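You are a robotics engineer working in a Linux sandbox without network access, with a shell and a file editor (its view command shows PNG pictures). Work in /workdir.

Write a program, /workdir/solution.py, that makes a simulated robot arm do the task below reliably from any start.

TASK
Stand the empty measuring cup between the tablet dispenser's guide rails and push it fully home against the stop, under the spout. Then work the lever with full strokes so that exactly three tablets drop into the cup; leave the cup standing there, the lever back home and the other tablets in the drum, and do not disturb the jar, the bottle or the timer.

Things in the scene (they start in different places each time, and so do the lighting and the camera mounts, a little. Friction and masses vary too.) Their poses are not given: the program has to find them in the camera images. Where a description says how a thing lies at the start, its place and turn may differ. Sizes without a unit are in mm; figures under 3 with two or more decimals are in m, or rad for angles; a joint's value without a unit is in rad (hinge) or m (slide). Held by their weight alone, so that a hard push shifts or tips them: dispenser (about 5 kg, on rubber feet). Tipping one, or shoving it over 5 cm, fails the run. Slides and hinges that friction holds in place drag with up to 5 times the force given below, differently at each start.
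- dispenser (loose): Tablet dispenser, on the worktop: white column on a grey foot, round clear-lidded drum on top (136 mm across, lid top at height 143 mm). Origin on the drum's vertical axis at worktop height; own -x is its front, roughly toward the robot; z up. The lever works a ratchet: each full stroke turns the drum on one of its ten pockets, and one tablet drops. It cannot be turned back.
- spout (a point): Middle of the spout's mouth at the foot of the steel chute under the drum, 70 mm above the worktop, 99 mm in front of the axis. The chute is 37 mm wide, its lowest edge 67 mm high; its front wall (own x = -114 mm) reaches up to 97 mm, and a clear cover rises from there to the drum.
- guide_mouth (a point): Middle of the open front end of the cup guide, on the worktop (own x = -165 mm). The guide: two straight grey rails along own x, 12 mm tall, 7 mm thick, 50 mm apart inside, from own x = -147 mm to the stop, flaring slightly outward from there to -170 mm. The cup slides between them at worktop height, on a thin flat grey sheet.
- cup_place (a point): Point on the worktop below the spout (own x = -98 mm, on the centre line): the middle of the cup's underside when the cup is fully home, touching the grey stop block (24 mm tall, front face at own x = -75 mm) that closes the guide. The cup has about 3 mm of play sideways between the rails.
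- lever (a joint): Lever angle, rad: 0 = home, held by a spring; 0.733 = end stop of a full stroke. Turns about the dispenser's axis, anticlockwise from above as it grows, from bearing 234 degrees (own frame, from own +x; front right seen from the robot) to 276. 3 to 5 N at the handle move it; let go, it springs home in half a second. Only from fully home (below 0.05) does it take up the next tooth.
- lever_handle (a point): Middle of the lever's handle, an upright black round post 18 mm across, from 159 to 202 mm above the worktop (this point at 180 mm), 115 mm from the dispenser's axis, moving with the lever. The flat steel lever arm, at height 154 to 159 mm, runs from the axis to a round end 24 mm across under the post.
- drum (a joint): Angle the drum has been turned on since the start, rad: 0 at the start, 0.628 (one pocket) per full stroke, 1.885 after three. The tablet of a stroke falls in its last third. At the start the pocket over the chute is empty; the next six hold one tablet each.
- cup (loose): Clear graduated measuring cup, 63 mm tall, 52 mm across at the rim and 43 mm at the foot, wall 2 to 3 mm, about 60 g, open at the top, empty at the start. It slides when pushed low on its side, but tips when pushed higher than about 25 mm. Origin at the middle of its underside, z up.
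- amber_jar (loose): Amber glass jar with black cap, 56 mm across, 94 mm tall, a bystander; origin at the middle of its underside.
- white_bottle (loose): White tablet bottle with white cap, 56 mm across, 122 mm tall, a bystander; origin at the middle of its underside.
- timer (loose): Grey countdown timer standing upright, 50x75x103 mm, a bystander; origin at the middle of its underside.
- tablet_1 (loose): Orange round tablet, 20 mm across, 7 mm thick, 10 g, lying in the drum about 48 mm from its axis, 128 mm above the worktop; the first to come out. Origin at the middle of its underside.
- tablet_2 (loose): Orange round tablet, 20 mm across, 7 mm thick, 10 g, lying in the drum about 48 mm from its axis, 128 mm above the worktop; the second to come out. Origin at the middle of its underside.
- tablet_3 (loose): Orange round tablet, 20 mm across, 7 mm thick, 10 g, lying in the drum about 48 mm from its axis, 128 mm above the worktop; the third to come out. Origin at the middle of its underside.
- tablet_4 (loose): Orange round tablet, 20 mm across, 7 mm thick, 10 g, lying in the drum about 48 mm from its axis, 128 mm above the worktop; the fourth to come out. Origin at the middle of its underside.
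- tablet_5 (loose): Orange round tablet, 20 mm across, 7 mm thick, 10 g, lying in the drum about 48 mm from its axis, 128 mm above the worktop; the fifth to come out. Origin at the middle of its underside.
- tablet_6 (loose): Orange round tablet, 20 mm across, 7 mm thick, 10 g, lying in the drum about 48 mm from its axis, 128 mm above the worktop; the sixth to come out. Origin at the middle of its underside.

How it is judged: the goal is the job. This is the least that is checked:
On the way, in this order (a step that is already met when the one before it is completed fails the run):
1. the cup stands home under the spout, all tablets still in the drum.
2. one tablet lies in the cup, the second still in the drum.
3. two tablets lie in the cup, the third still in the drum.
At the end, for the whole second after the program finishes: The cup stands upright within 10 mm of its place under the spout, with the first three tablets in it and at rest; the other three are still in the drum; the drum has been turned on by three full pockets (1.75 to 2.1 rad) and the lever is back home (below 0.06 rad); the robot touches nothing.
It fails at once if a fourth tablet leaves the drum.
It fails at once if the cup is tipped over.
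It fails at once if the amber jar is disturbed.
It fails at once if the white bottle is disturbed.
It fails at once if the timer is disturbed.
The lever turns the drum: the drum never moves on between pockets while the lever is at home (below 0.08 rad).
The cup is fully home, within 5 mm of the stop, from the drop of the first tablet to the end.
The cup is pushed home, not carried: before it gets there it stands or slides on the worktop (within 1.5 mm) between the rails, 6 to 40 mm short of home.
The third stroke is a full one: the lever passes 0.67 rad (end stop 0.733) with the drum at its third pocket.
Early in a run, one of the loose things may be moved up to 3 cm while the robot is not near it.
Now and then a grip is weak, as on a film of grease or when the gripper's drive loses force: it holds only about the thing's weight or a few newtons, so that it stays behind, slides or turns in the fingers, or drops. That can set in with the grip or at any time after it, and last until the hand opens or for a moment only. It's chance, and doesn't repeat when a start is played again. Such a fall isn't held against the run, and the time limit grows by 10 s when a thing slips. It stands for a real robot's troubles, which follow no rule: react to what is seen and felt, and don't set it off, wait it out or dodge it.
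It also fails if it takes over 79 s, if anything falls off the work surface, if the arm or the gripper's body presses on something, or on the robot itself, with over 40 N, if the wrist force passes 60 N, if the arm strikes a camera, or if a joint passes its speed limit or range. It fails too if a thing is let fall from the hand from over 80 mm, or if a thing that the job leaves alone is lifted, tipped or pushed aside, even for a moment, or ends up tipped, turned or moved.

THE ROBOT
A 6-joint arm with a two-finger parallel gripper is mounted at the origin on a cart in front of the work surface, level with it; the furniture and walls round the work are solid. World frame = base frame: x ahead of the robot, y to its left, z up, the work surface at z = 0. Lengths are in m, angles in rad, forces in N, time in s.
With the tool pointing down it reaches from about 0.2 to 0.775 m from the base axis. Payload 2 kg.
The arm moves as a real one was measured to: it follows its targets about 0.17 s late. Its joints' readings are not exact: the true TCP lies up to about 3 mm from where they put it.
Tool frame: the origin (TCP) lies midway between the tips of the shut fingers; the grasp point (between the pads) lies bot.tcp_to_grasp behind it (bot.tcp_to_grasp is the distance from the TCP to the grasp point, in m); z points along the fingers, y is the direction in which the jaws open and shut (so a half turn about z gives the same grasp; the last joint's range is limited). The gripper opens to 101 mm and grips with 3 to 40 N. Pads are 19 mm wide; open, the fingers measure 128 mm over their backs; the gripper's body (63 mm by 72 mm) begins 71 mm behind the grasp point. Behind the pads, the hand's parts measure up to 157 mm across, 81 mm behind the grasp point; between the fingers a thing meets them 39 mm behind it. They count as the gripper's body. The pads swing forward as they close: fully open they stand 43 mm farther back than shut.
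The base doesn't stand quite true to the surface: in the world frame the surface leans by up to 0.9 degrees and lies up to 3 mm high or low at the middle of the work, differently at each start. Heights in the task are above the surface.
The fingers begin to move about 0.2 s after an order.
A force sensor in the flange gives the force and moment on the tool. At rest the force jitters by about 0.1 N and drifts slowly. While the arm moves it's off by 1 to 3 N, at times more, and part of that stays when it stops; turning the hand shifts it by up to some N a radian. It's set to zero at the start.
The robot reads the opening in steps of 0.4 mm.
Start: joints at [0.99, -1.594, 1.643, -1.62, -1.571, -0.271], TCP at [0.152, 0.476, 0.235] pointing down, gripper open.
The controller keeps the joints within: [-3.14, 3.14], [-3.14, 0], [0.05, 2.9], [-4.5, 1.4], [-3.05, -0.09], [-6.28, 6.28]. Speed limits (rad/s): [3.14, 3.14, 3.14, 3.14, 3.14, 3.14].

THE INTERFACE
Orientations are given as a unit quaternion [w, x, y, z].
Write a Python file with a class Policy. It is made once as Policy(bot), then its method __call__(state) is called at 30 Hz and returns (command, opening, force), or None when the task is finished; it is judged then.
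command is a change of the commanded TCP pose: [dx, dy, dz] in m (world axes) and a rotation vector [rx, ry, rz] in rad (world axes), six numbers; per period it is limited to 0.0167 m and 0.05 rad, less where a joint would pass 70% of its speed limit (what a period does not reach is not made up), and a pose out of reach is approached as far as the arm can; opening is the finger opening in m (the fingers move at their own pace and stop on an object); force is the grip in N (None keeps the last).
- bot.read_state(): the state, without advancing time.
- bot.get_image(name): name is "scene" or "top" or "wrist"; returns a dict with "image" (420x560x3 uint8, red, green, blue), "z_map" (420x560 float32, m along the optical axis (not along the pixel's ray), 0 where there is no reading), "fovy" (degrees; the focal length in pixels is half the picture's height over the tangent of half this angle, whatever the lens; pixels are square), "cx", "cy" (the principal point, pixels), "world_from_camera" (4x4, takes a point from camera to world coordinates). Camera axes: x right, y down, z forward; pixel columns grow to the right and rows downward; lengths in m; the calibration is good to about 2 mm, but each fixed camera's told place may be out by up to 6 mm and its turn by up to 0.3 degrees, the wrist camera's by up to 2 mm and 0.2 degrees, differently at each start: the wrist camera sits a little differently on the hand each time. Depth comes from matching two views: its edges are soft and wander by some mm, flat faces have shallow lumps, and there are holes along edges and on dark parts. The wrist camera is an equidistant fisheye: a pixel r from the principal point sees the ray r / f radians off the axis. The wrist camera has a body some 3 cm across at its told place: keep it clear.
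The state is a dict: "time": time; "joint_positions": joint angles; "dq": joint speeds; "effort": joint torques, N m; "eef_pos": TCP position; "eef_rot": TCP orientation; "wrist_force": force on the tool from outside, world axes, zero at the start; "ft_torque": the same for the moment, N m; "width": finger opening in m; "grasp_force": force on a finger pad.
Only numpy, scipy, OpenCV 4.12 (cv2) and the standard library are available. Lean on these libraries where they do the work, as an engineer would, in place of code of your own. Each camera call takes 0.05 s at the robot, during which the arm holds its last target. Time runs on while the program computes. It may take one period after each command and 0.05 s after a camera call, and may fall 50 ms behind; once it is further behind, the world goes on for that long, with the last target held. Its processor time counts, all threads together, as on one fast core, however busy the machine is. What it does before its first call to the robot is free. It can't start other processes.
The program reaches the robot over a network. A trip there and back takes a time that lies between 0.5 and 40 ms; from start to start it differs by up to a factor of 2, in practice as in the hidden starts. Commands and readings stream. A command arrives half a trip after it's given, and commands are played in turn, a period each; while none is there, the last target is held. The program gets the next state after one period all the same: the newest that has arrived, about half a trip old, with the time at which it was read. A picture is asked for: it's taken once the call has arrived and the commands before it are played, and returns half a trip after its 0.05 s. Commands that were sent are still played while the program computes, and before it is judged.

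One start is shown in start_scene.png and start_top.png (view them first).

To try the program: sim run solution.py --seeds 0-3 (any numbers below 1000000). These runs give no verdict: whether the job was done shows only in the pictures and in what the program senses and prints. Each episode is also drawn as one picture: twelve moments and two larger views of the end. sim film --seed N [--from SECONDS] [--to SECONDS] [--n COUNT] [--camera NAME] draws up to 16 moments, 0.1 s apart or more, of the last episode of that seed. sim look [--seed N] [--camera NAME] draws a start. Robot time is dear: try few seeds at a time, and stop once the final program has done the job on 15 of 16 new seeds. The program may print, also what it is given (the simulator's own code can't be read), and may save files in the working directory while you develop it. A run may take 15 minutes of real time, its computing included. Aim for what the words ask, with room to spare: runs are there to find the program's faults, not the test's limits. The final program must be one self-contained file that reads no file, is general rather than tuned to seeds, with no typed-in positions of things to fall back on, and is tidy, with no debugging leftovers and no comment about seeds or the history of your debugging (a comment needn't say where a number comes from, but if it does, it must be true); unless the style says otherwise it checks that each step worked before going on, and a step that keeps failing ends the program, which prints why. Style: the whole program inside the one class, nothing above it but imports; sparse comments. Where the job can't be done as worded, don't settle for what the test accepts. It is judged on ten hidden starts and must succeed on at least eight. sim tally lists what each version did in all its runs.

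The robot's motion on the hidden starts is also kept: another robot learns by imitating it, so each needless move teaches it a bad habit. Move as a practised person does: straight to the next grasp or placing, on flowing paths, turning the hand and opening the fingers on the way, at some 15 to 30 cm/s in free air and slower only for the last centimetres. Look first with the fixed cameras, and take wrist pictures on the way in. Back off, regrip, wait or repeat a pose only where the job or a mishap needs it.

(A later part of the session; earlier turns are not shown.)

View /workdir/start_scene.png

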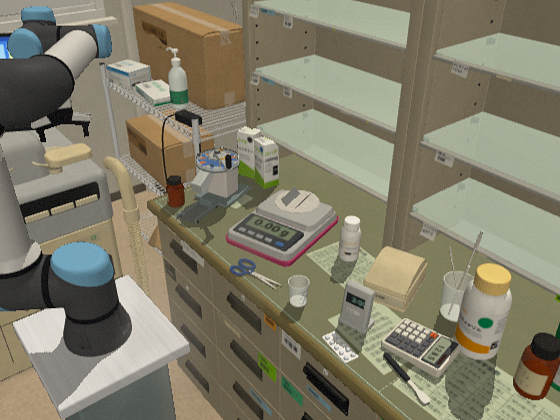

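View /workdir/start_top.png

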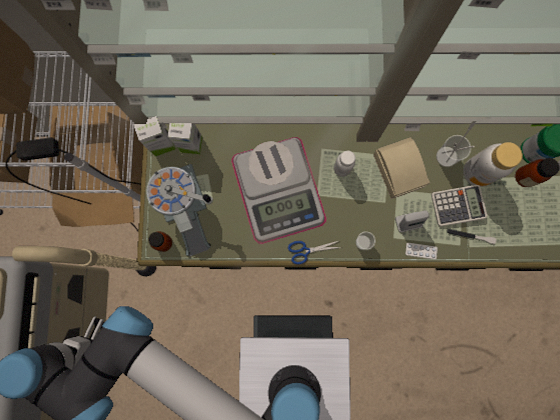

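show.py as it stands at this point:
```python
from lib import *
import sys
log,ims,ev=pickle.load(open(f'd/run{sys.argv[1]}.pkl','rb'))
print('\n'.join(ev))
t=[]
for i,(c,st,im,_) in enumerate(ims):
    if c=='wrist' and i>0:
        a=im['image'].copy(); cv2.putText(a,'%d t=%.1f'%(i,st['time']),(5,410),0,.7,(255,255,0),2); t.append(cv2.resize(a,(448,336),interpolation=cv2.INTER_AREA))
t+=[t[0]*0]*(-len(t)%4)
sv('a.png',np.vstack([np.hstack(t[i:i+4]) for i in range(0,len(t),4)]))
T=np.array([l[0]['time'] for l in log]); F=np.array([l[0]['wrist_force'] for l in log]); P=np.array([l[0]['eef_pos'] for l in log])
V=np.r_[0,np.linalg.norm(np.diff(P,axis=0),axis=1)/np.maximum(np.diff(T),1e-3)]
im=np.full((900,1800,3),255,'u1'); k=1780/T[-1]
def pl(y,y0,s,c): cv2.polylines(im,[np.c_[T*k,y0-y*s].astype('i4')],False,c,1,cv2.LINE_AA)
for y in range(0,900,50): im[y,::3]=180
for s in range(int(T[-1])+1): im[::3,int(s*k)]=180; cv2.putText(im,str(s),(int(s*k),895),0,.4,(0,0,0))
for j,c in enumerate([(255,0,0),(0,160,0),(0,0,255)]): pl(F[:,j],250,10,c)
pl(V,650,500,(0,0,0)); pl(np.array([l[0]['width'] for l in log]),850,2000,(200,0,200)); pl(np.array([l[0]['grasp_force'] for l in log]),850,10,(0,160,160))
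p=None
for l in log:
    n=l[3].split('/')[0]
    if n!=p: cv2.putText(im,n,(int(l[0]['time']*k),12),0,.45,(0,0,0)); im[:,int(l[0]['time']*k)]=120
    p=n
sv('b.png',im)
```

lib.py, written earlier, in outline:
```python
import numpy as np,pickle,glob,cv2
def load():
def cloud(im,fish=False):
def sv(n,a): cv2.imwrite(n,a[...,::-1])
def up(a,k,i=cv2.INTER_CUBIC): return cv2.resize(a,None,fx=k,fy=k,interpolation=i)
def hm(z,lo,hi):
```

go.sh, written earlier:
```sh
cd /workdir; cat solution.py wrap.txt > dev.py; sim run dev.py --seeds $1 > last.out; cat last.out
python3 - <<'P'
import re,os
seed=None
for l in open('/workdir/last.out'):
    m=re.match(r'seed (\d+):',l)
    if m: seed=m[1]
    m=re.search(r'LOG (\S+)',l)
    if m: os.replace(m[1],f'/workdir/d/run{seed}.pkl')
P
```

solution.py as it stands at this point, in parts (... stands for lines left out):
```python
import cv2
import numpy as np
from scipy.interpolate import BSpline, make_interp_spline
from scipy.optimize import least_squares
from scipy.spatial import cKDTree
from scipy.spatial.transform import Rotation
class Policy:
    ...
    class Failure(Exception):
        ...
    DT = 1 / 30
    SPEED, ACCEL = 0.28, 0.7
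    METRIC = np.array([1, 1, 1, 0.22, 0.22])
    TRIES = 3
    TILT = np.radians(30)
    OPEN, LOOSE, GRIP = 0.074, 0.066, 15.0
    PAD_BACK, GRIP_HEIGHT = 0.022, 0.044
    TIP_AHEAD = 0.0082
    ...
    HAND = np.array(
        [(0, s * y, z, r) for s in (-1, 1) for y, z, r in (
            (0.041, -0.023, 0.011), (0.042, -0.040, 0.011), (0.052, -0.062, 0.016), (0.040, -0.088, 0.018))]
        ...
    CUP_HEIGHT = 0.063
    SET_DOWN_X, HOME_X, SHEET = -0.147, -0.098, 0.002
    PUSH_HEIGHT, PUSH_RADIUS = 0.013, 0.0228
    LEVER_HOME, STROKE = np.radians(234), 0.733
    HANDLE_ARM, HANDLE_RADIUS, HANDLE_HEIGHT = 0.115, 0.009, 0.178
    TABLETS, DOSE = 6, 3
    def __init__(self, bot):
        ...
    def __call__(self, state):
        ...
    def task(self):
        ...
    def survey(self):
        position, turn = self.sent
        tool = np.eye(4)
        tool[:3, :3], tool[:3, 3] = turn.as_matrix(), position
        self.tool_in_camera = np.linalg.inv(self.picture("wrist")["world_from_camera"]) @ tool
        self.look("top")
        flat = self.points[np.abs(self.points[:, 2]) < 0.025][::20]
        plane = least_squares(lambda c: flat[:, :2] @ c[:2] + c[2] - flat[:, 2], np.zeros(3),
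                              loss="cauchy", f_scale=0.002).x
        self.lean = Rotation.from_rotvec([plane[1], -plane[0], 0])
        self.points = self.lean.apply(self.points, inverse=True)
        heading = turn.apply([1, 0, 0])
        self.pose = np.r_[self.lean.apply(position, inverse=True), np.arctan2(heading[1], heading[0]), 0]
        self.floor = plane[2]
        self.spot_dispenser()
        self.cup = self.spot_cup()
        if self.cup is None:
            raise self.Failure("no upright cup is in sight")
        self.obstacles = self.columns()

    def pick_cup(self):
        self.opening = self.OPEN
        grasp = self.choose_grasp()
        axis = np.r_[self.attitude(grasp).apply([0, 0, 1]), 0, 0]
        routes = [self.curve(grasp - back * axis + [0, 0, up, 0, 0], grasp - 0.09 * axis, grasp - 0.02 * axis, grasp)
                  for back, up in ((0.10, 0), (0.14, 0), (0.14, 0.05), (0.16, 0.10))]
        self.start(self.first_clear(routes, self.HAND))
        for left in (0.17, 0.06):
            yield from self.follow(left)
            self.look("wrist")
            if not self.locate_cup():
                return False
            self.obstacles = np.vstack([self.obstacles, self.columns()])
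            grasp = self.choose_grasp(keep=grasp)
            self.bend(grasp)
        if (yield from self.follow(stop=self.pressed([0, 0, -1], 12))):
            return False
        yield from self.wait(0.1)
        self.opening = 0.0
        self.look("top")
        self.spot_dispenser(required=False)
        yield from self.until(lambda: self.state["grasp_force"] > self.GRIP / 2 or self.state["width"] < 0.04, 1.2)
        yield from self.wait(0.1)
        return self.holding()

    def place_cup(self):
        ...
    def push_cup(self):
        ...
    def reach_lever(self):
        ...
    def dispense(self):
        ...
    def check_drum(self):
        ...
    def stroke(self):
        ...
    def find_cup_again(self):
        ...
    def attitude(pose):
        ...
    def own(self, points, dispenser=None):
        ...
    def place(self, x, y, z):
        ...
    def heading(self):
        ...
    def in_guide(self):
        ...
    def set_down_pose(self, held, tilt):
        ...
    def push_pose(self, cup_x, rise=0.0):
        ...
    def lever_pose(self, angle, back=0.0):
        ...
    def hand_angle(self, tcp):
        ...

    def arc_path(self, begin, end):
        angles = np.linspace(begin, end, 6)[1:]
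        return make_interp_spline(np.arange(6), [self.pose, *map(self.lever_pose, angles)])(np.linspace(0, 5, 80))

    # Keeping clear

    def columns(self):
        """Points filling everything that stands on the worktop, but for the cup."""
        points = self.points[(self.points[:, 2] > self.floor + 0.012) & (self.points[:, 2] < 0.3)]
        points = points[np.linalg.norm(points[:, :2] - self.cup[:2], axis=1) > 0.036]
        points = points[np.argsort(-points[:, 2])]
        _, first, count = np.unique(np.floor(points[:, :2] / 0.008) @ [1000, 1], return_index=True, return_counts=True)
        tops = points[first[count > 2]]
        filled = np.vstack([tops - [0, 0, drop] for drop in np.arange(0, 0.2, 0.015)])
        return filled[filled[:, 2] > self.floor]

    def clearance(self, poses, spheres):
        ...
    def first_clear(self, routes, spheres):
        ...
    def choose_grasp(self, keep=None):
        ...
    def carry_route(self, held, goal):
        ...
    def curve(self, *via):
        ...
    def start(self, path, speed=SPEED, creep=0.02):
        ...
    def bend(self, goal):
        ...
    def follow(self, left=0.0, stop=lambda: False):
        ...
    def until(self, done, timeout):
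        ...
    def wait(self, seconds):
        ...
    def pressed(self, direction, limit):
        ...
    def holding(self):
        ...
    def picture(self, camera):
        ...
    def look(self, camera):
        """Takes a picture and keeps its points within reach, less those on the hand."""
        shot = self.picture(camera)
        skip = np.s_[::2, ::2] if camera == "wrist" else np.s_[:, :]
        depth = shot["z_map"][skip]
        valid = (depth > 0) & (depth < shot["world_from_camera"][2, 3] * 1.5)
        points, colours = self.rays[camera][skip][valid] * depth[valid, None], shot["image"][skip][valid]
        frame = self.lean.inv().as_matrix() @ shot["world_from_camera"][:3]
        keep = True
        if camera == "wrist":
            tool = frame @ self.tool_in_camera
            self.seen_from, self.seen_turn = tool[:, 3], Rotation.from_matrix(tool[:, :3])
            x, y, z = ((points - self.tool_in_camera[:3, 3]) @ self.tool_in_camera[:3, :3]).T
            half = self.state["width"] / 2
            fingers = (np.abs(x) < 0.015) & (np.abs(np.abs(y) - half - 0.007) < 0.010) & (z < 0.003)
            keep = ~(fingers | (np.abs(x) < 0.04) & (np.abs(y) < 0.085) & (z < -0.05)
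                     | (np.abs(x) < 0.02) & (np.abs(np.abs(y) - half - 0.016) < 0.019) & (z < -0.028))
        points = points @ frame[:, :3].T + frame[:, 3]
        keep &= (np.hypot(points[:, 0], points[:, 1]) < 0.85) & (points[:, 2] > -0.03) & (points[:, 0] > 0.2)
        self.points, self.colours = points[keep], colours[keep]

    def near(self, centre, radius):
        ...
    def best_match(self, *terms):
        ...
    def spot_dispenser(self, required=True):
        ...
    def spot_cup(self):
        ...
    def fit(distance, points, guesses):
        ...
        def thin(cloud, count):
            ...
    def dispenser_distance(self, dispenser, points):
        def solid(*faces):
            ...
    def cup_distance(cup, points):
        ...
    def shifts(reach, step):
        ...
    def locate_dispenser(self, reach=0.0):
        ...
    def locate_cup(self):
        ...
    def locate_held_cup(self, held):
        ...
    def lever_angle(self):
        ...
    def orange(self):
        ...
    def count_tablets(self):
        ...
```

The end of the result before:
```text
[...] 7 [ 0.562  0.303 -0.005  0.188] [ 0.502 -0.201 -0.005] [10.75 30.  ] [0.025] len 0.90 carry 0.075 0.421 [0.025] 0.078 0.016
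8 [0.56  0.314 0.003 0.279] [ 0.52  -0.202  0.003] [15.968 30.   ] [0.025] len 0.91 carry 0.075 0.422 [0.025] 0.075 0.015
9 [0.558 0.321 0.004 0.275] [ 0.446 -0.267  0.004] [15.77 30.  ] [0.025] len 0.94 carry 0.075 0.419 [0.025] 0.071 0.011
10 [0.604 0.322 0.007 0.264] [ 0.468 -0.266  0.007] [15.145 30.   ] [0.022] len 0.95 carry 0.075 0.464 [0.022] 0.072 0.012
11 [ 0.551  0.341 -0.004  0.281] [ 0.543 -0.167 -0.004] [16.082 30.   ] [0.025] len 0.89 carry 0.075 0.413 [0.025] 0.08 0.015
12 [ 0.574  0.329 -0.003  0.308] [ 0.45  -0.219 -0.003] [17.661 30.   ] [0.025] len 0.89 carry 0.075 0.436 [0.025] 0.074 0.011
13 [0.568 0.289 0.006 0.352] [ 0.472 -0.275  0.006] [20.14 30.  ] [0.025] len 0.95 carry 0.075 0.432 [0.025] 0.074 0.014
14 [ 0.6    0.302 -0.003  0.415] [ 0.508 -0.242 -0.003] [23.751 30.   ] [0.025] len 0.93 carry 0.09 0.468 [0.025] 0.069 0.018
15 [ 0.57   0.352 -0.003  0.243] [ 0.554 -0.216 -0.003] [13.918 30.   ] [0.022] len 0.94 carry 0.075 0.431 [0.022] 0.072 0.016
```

```bash
cd /workdir; bash go.sh 0; python3 show.py 0
```

View /workdir/a.png

View /workdir/b.png

```text
seed 0: ran (4.39 s)
  peaks (forces smoothed over 0.04 s; joint_speed as a share of its limit): {'wrist_N': 1.42, 'joint_speed': 0.37}
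  printed:
    Stopped at 3.0 s: there is no room to grasp the cup
    LOG /workdir/d/r_1799217864488149142.pkl
seed 0 drawn, picture: /workdir/pics/film_18_0.png
1 run
0.00 look (36 ms) ('top', 1)
0.00 spot_dispenser (11 ms) [574.1 327.1   6.9  22.8]
0.00 spot_cup (12 ms) [ 0.5 -0.2  0. ]
0.00 columns (7 ms) 20113
0.00 choose_grasp (3 ms) [ 516.2 -212.6   31.9   22.8   30. ]
0.00 first_clear (0 ms) ('top', 0.19906060067958675)
3.00 look (18 ms) ('wrist', 2)
3.00 locate_cup (12 ms) (True, array([ 500.2, -215.4,    2.5]), array([-277.9, -471.7,   -4.4]))
3.00 columns (4 ms) 1831
```

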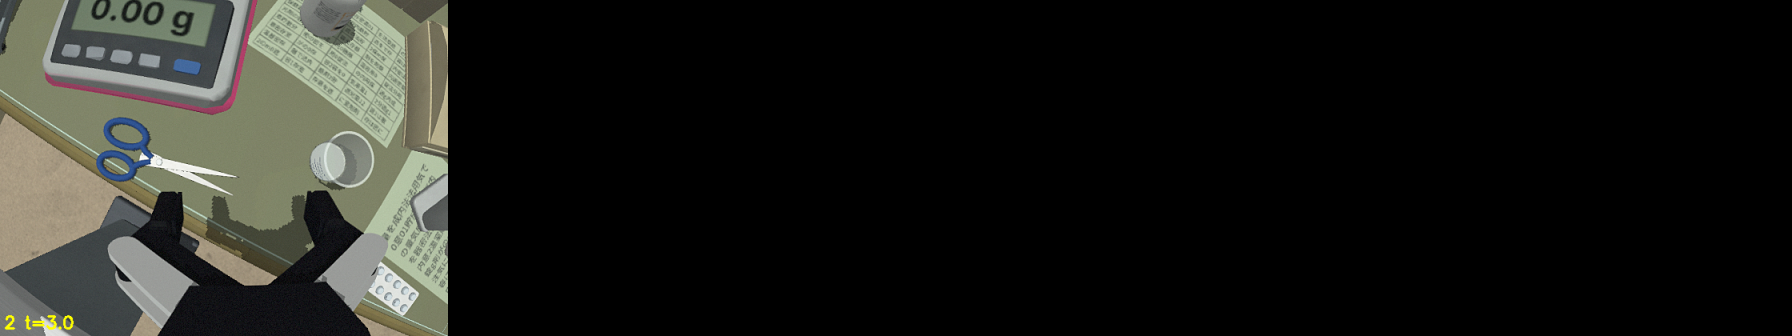

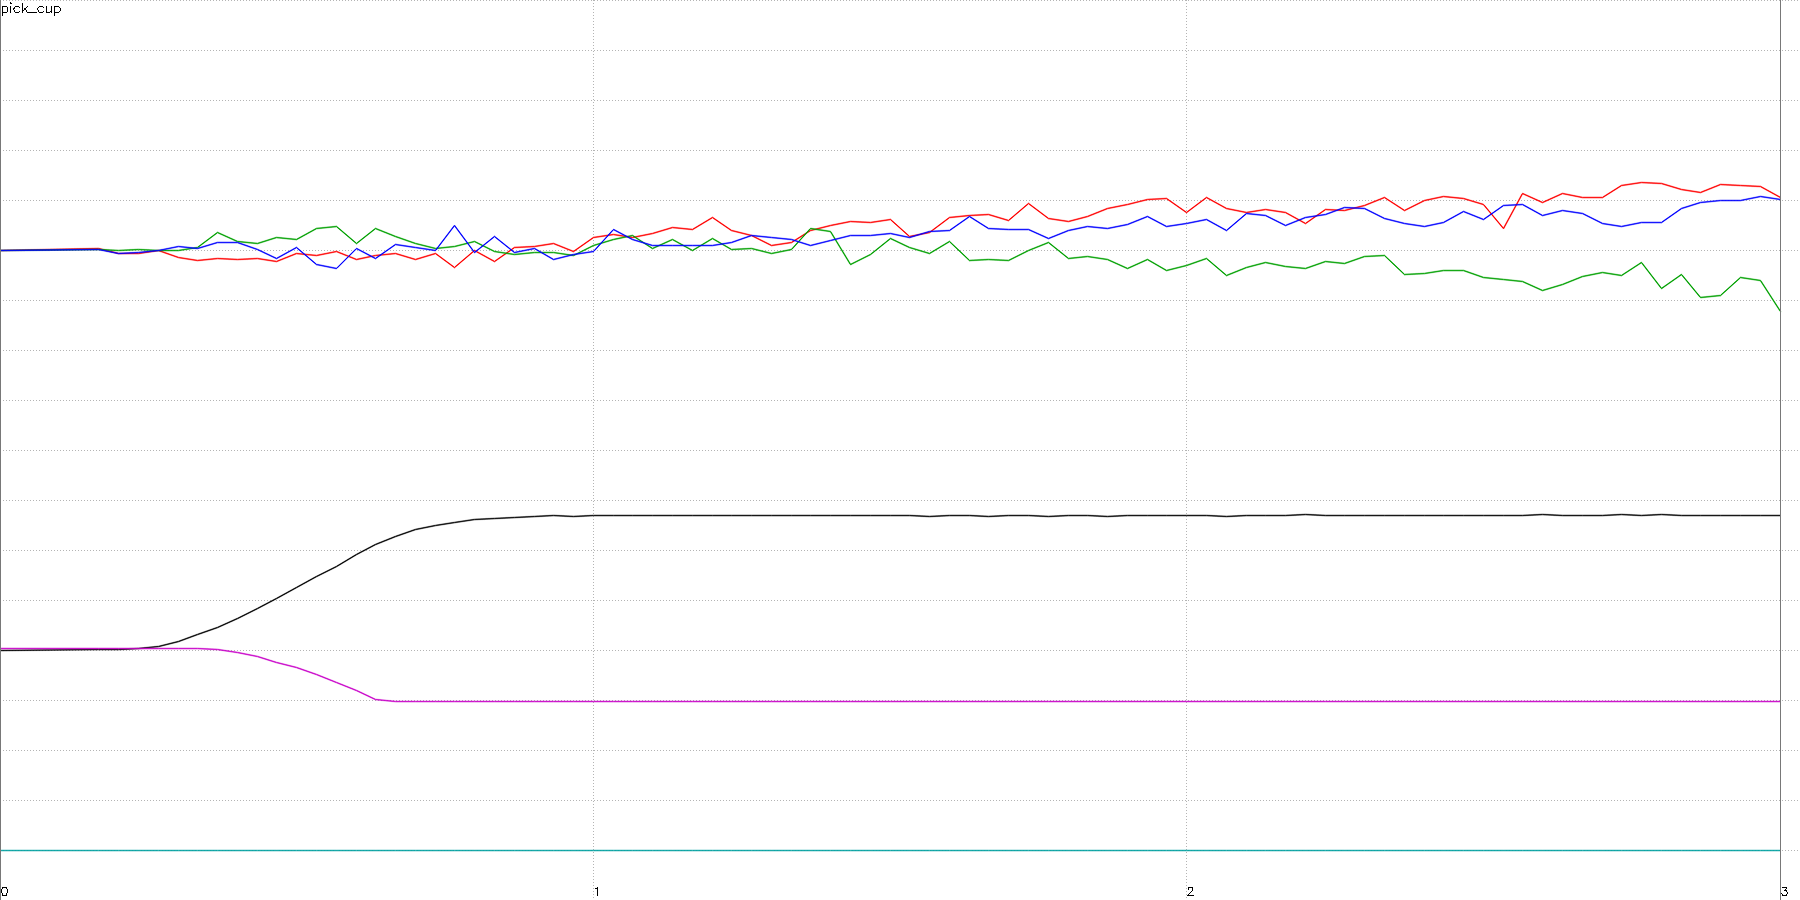

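```bash
cd /workdir; python3 - <<'E'
s=open('solution.py').read()
a=s.index('        skip = np.s_[::2, ::2]'); b=s.index('    def near(')
s=s[:a]+'''        skip = np.s_[::2, ::2] if camera == "wrist" else np.s_[:, :]
        depth = shot["z_map"][skip]
        points, keep = self.rays[camera][skip] * depth[..., None], depth > 0
        frame = self.lean.inv().as_matrix() @ shot["world_from_camera"][:3]
        if camera == "wrist":
            tool = frame @ self.tool_in_camera
            self.seen_from, self.seen_turn = tool[:, 3], Rotation.from_matrix(tool[:, :3])
            x, y, z = ((points.reshape(-1, 3) - self.tool_in_camera[:3, 3]) @ self.tool_in_camera[:3, :3]).T
            x, y, out = np.abs(x), np.abs(y), np.abs(y) - self.state["width"] / 2
            hand = ((x < 0.015) & (out > 0.002) & (out < 0.018) & (z < 0.003)
                    | (x < 0.02) & (out > 0.002) & (out < 0.04) & (z < -0.03)
                    | (x < 0.04) & (y < 0.085) & (z < -0.052))
            keep &= cv2.dilate(np.uint8(hand.reshape(depth.shape)), np.ones((7, 7), np.uint8)) == 0
        points = points[keep] @ frame[:, :3].T + frame[:, 3]
        inside = (points[:, 0] ** 2 + points[:, 1] ** 2 < 0.85 ** 2) & (points[:, 2] > -0.03) & (points[:, 0] > 0.2)
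        self.points, self.colours = points[inside], shot["image"][skip][keep][inside]

'''+s[b:]
open('solution.py','w').write(s)
E
cat >> lib.py <<'E'
def replay(seed,i):
    import importlib,solution
    log,ims,ev=pickle.load(open(f'/workdir/d/run{seed}.pkl','rb'))
    c,st,im,kv=ims[i]
    class B:
        def get_image(s,n): return im
    p=solution.Policy(B()); p.state=st; p.__dict__.update({k:v for k,v in kv.items() if v is not None}); p.look(c); return p
E
python3 -c "
from lib import *
p=replay(0,2); p.locate_cup(); c=p.columns()
sv('a.png',np.hstack([ortho(p.points,.3,.75,-.45,.15,.001),ortho(c,.3,.75,-.45,.15,.001,rad=3)]))"
```

View /workdir/a.png

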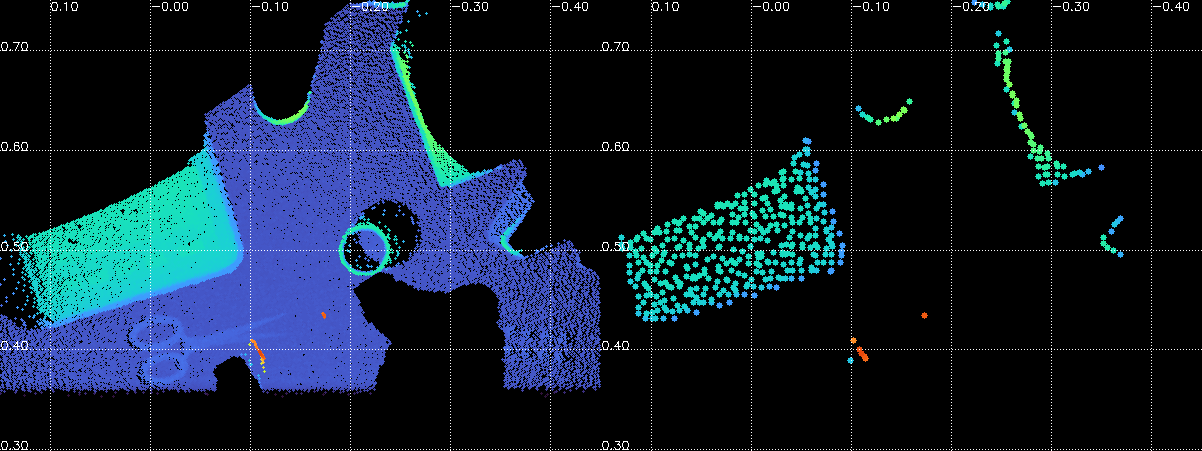

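```bash
cd /workdir; python3 - <<'E'
s=open('solution.py').read()
s=s.replace('(out > 0.002) & (out < 0.018)','(out > -0.004) & (out < 0.018)').replace('(x < 0.02) & (out > 0.002)','(x < 0.02) & (out > -0.012)').replace('(z < -0.03)\n','(z < -0.035)\n')
s=s.replace('def columns(self):','def columns(self, least):').replace('count > 2','count >= least').replace('self.obstacles = self.columns()','self.obstacles = self.columns(3)').replace('self.columns()])','self.columns(8)])')
open('solution.py','w').write(s)
E
bash go.sh 0; python3 show.py 0
```

View /workdir/a.png

View /workdir/b.png

```text
seed 0: ran (26.07 s)
  peaks (forces smoothed over 0.04 s; joint_speed as a share of its limit): {'wrist_N': 10.91, 'joint_speed': 0.37}
  printed:
    Done at 24.8 s: the cup is home and three tablets are dispensed.
    LOG /workdir/d/r_1799217963781200596.pkl
seed 0 drawn, picture: /workdir/pics/film_19_0.png
1 run
0.00 look (60 ms) ('top', 1)
0.00 spot_dispenser (11 ms) [574.1 327.1   6.9  22.8]
0.00 spot_cup (11 ms) [ 0.5 -0.2  0. ]
0.00 columns (4 ms) 20113
0.00 choose_grasp (0 ms) [ 516.2 -212.6   31.9   22.8   30. ]
0.00 first_clear (0 ms) ('top', 0.19906060067958675)
3.00 look (9 ms) ('wrist', 2)
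3.00 locate_cup (7 ms) (True, array([ 500.2, -215.4,    2.6]), array([-277.9, -471.7,   -4.4]))
3.00 columns (3 ms) 1606
3.00 choose_grasp (4 ms) [ 510.4 -211.1   27.5   22.8   30. ]
3.72 look (14 ms) ('wrist', 3)
3.72 locate_cup (15 ms) (True, array([ 501.5, -231.5,    3.4]), array([-283. , -487.1,   -3.5]))
3.72 columns (3 ms) 2507
3.72 choose_grasp (4 ms) [ 511.6 -227.2   28.4   22.8   30. ]
4.59 look (36 ms) ('top', 4)
4.59 spot_dispenser (16 ms) [574.  325.7   6.9  21. ]
5.21 carry_route (31 ms) ('top', 0.06947227407854759)
7.01 look (16 ms) ('wrist', 5)
7.01 locate_dispenser (19 ms) [569.3 325.7   2.9  22.5]
7.01 locate_held_cup (12 ms) (array([-22.2,   0.5,  16.3]), 31.88195626139616)
7.62 look (14 ms) ('wrist', 6)
7.62 locate_dispenser (7 ms) [569.5 325.4   3.1  22.5]
7.62 locate_held_cup (11 ms) (array([-22.2,   0.8,  16.3]), 31.799337301042566)
8.67 look (16 ms) ('wrist', 7)
8.67 locate_cup (16 ms) (True, array([434.2, 270.5,   9.1]), array([-146.,    1.,    6.]))
10.71 look (17 ms) ('wrist', 8)
10.71 locate_cup (15 ms) (False, array([434.2, 270.5,   9.1]), array([-146.,    1.,    6.]))
12.12 look (16 ms) ('wrist', 9)
12.12 locate_cup (7 ms) (True, array([477.9, 287.1,   9.3]), array([-99.3,  -0.4,   6.2]))
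13.30 look (18 ms) ('wrist', 10)
13.30 locate_dispenser (11 ms) [567.8 325.6   3.3  22.6]
13.30 lever_angle (0 ms) 0.012855908173590613
13.30 count_tablets (4 ms) 6
13.97 look (19 ms) ('wrist', 11)
13.97 lever_angle (0 ms) 0.3538880210870641
14.85 look (11 ms) ('wrist', 12)
14.85 lever_angle (0 ms) 0.7231295664496376
15.99 look (18 ms) ('wrist', 13)
15.99 locate_dispenser (8 ms) [567.8 325.4   3.1  22.5]
15.99 lever_angle (4 ms) 0.0173287379246565
15.99 count_tablets (0 ms) 5
17.47 look (14 ms) ('wrist', 14)
17.47 lever_angle (0 ms) 0.723534974888894
18.61 look (16 ms) ('wrist', 15)
18.61 locate_dispenser (7 ms) [567.8 325.5   3.2  22.5]
18.61 lever_angle (4 ms) 0.018065779787324487
18.61 count_tablets (0 ms) 4
20.08 look (10 ms) ('wrist', 16)
20.08 lever_angle (0 ms) 0.7271673519221773
21.23 look (19 ms) ('wrist', 17)
21.23 locate_dispenser (8 ms) [567.7 325.6   3.   22.7]
21.23 lever_angle (4 ms) 0.01854679164669104
21.23 count_tablets (0 ms) 4
22.70 look (17 ms) ('wrist', 18)
22.70 lever_angle (3 ms) 0.7227523312305788
23.84 look (17 ms) ('wrist', 19)
23.84 locate_dispenser (7 ms) [567.7 326.    3.2  22.8]
23.84 lever_angle (0 ms) 0.017805705534012617
23.84 count_tablets (4 ms) 3
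```

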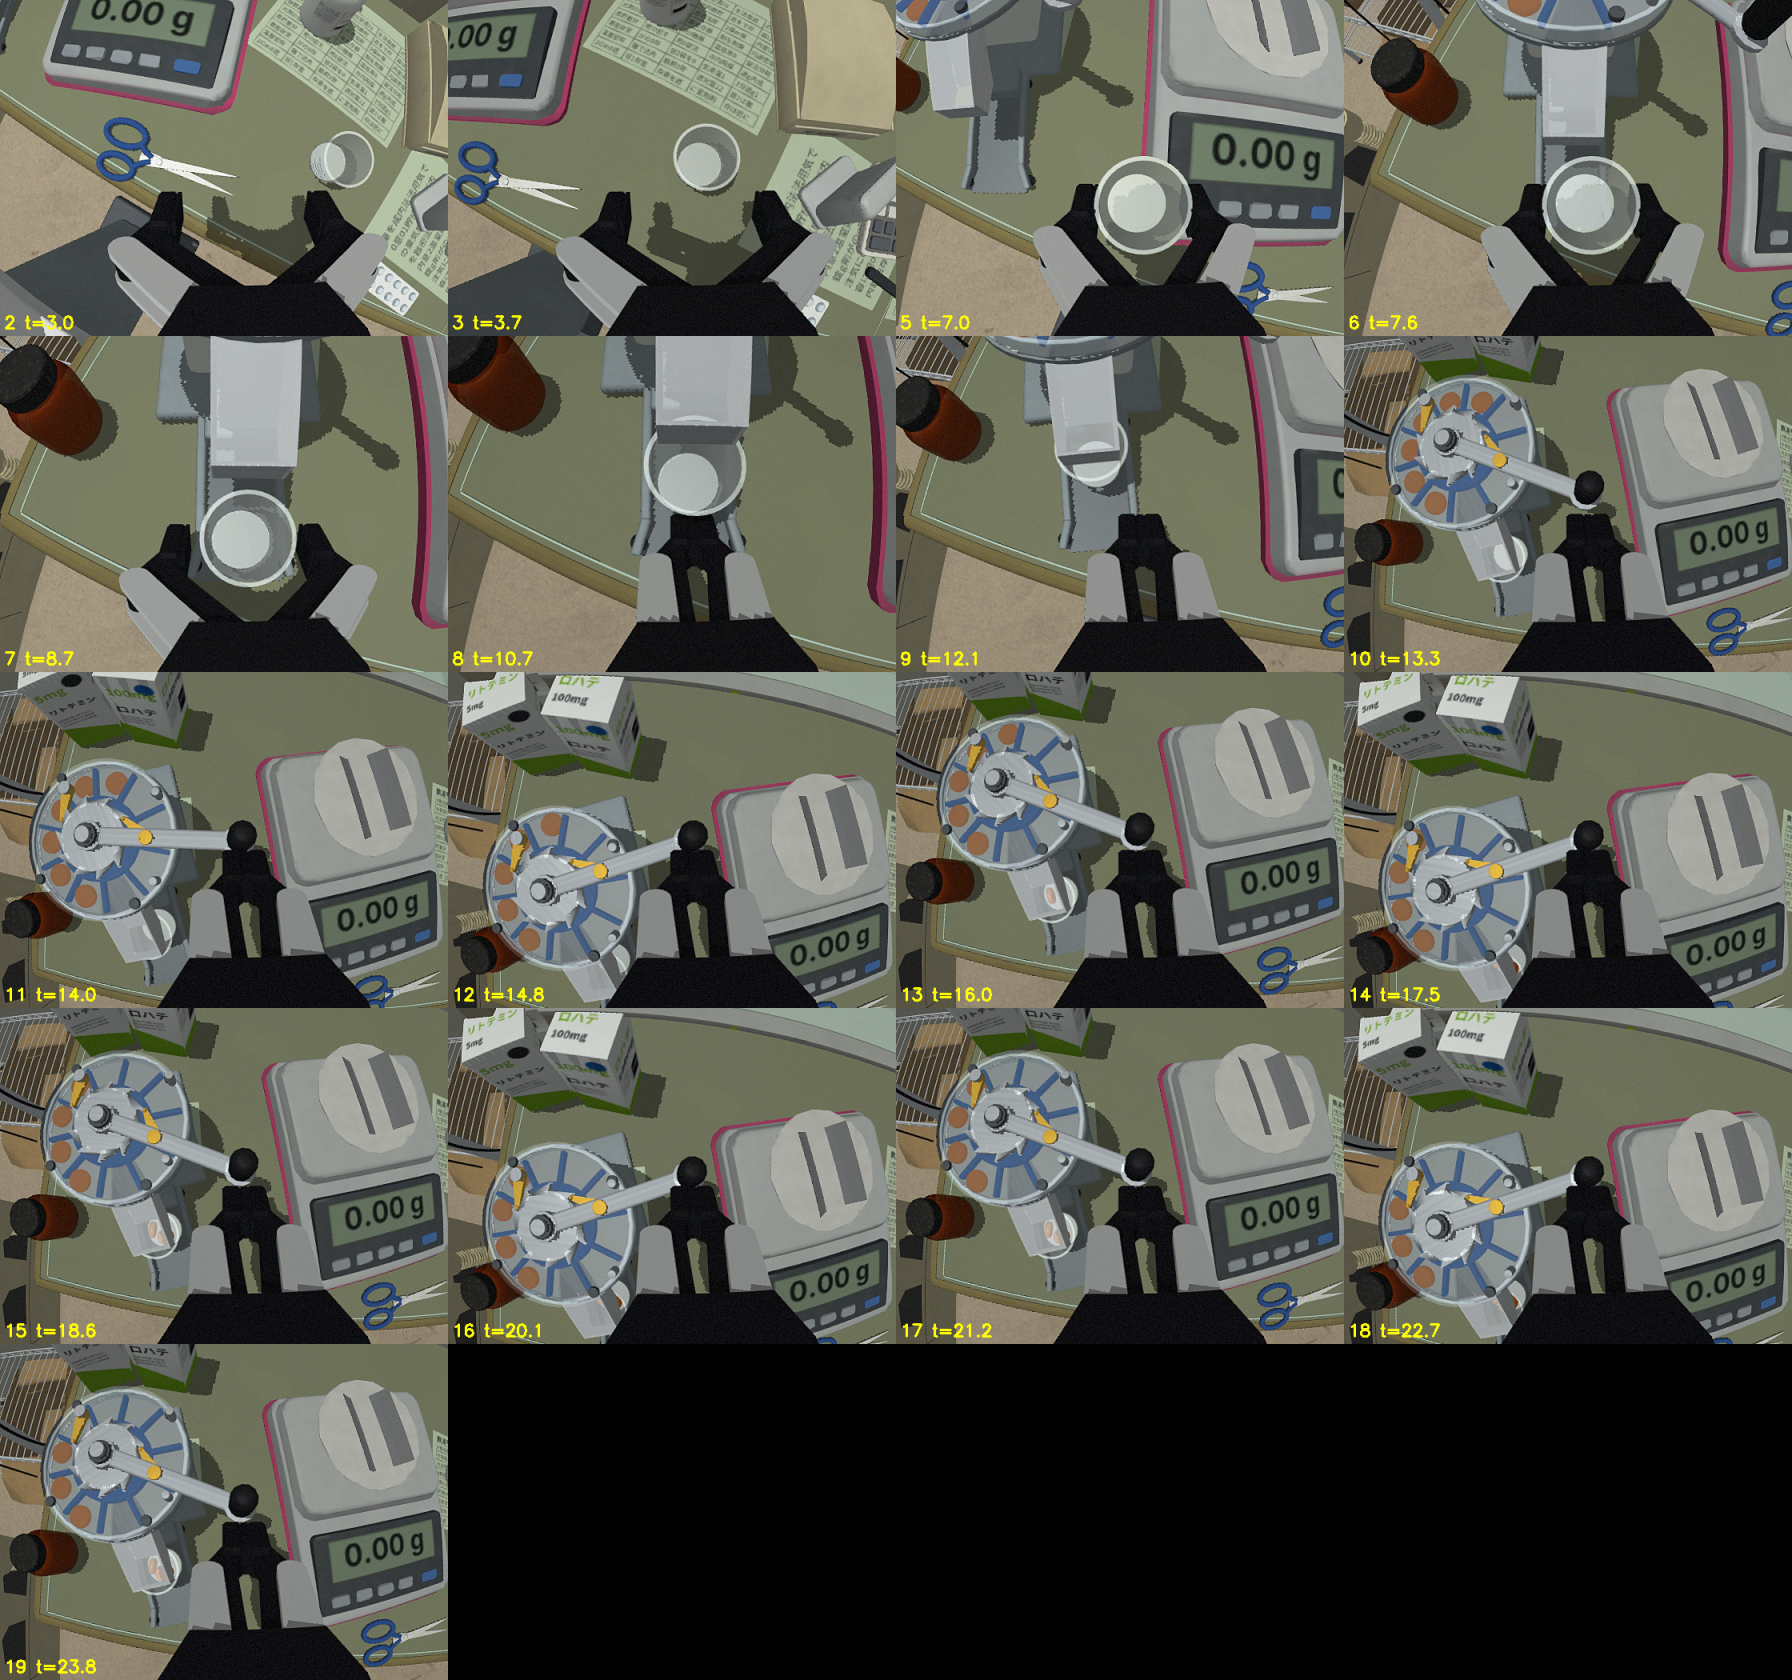

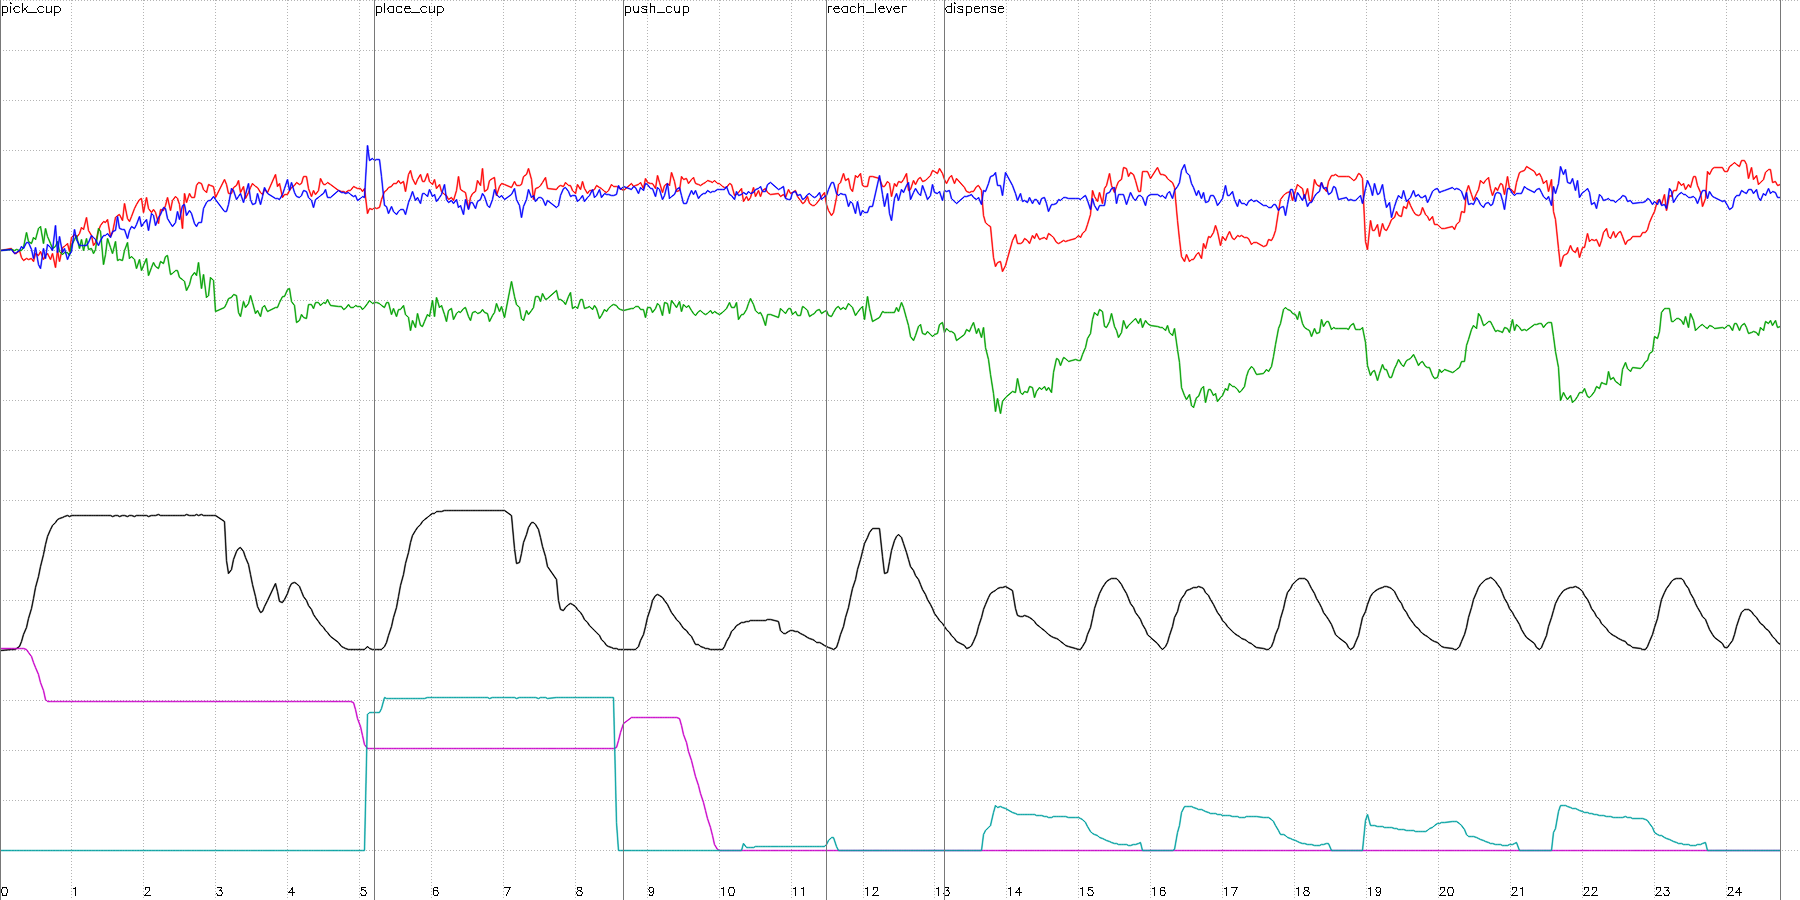

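```bash
cd /workdir; cat > t2.py <<'E'
from lib import *
import sys
seed=int(sys.argv[1]); out=[]
for i in map(int,sys.argv[2:]):
    p=replay(seed,i); L=p.own(p.points); im=np.zeros((480,900,3),'u1')
    A=L[(abs(L[:,1])<.006)&(L[:,0]>-.2)&(L[:,0]<-.07)&(L[:,2]>-.01)&(L[:,2]<.1)]
    im[(440-A[:,2]*4000).astype(int),(A[:,0]*4000+800).astype(int)]=255
    A=L[(abs(L[:,1])<.045)&(L[:,0]>-.155)&(L[:,0]<-.12)&(L[:,2]>-.01)&(L[:,2]<.1)]
    im[(440-A[:,2]*4000).astype(int),(A[:,1]*4000+720).astype(int)]=(0,255,0)
    im[0::40,::4]=(255,0,0); im[::4,::40]=(255,0,0); out.append(im)
out+=[out[0]*0]*(len(out)%2)
sv('a.png',np.vstack([np.hstack(out[i:i+2]) for i in range(0,len(out),2)]))
E
python3 t2.py 0 6 7 8 9
```

View /workdir/a.png

View /workdir/pics/film_19_0.png

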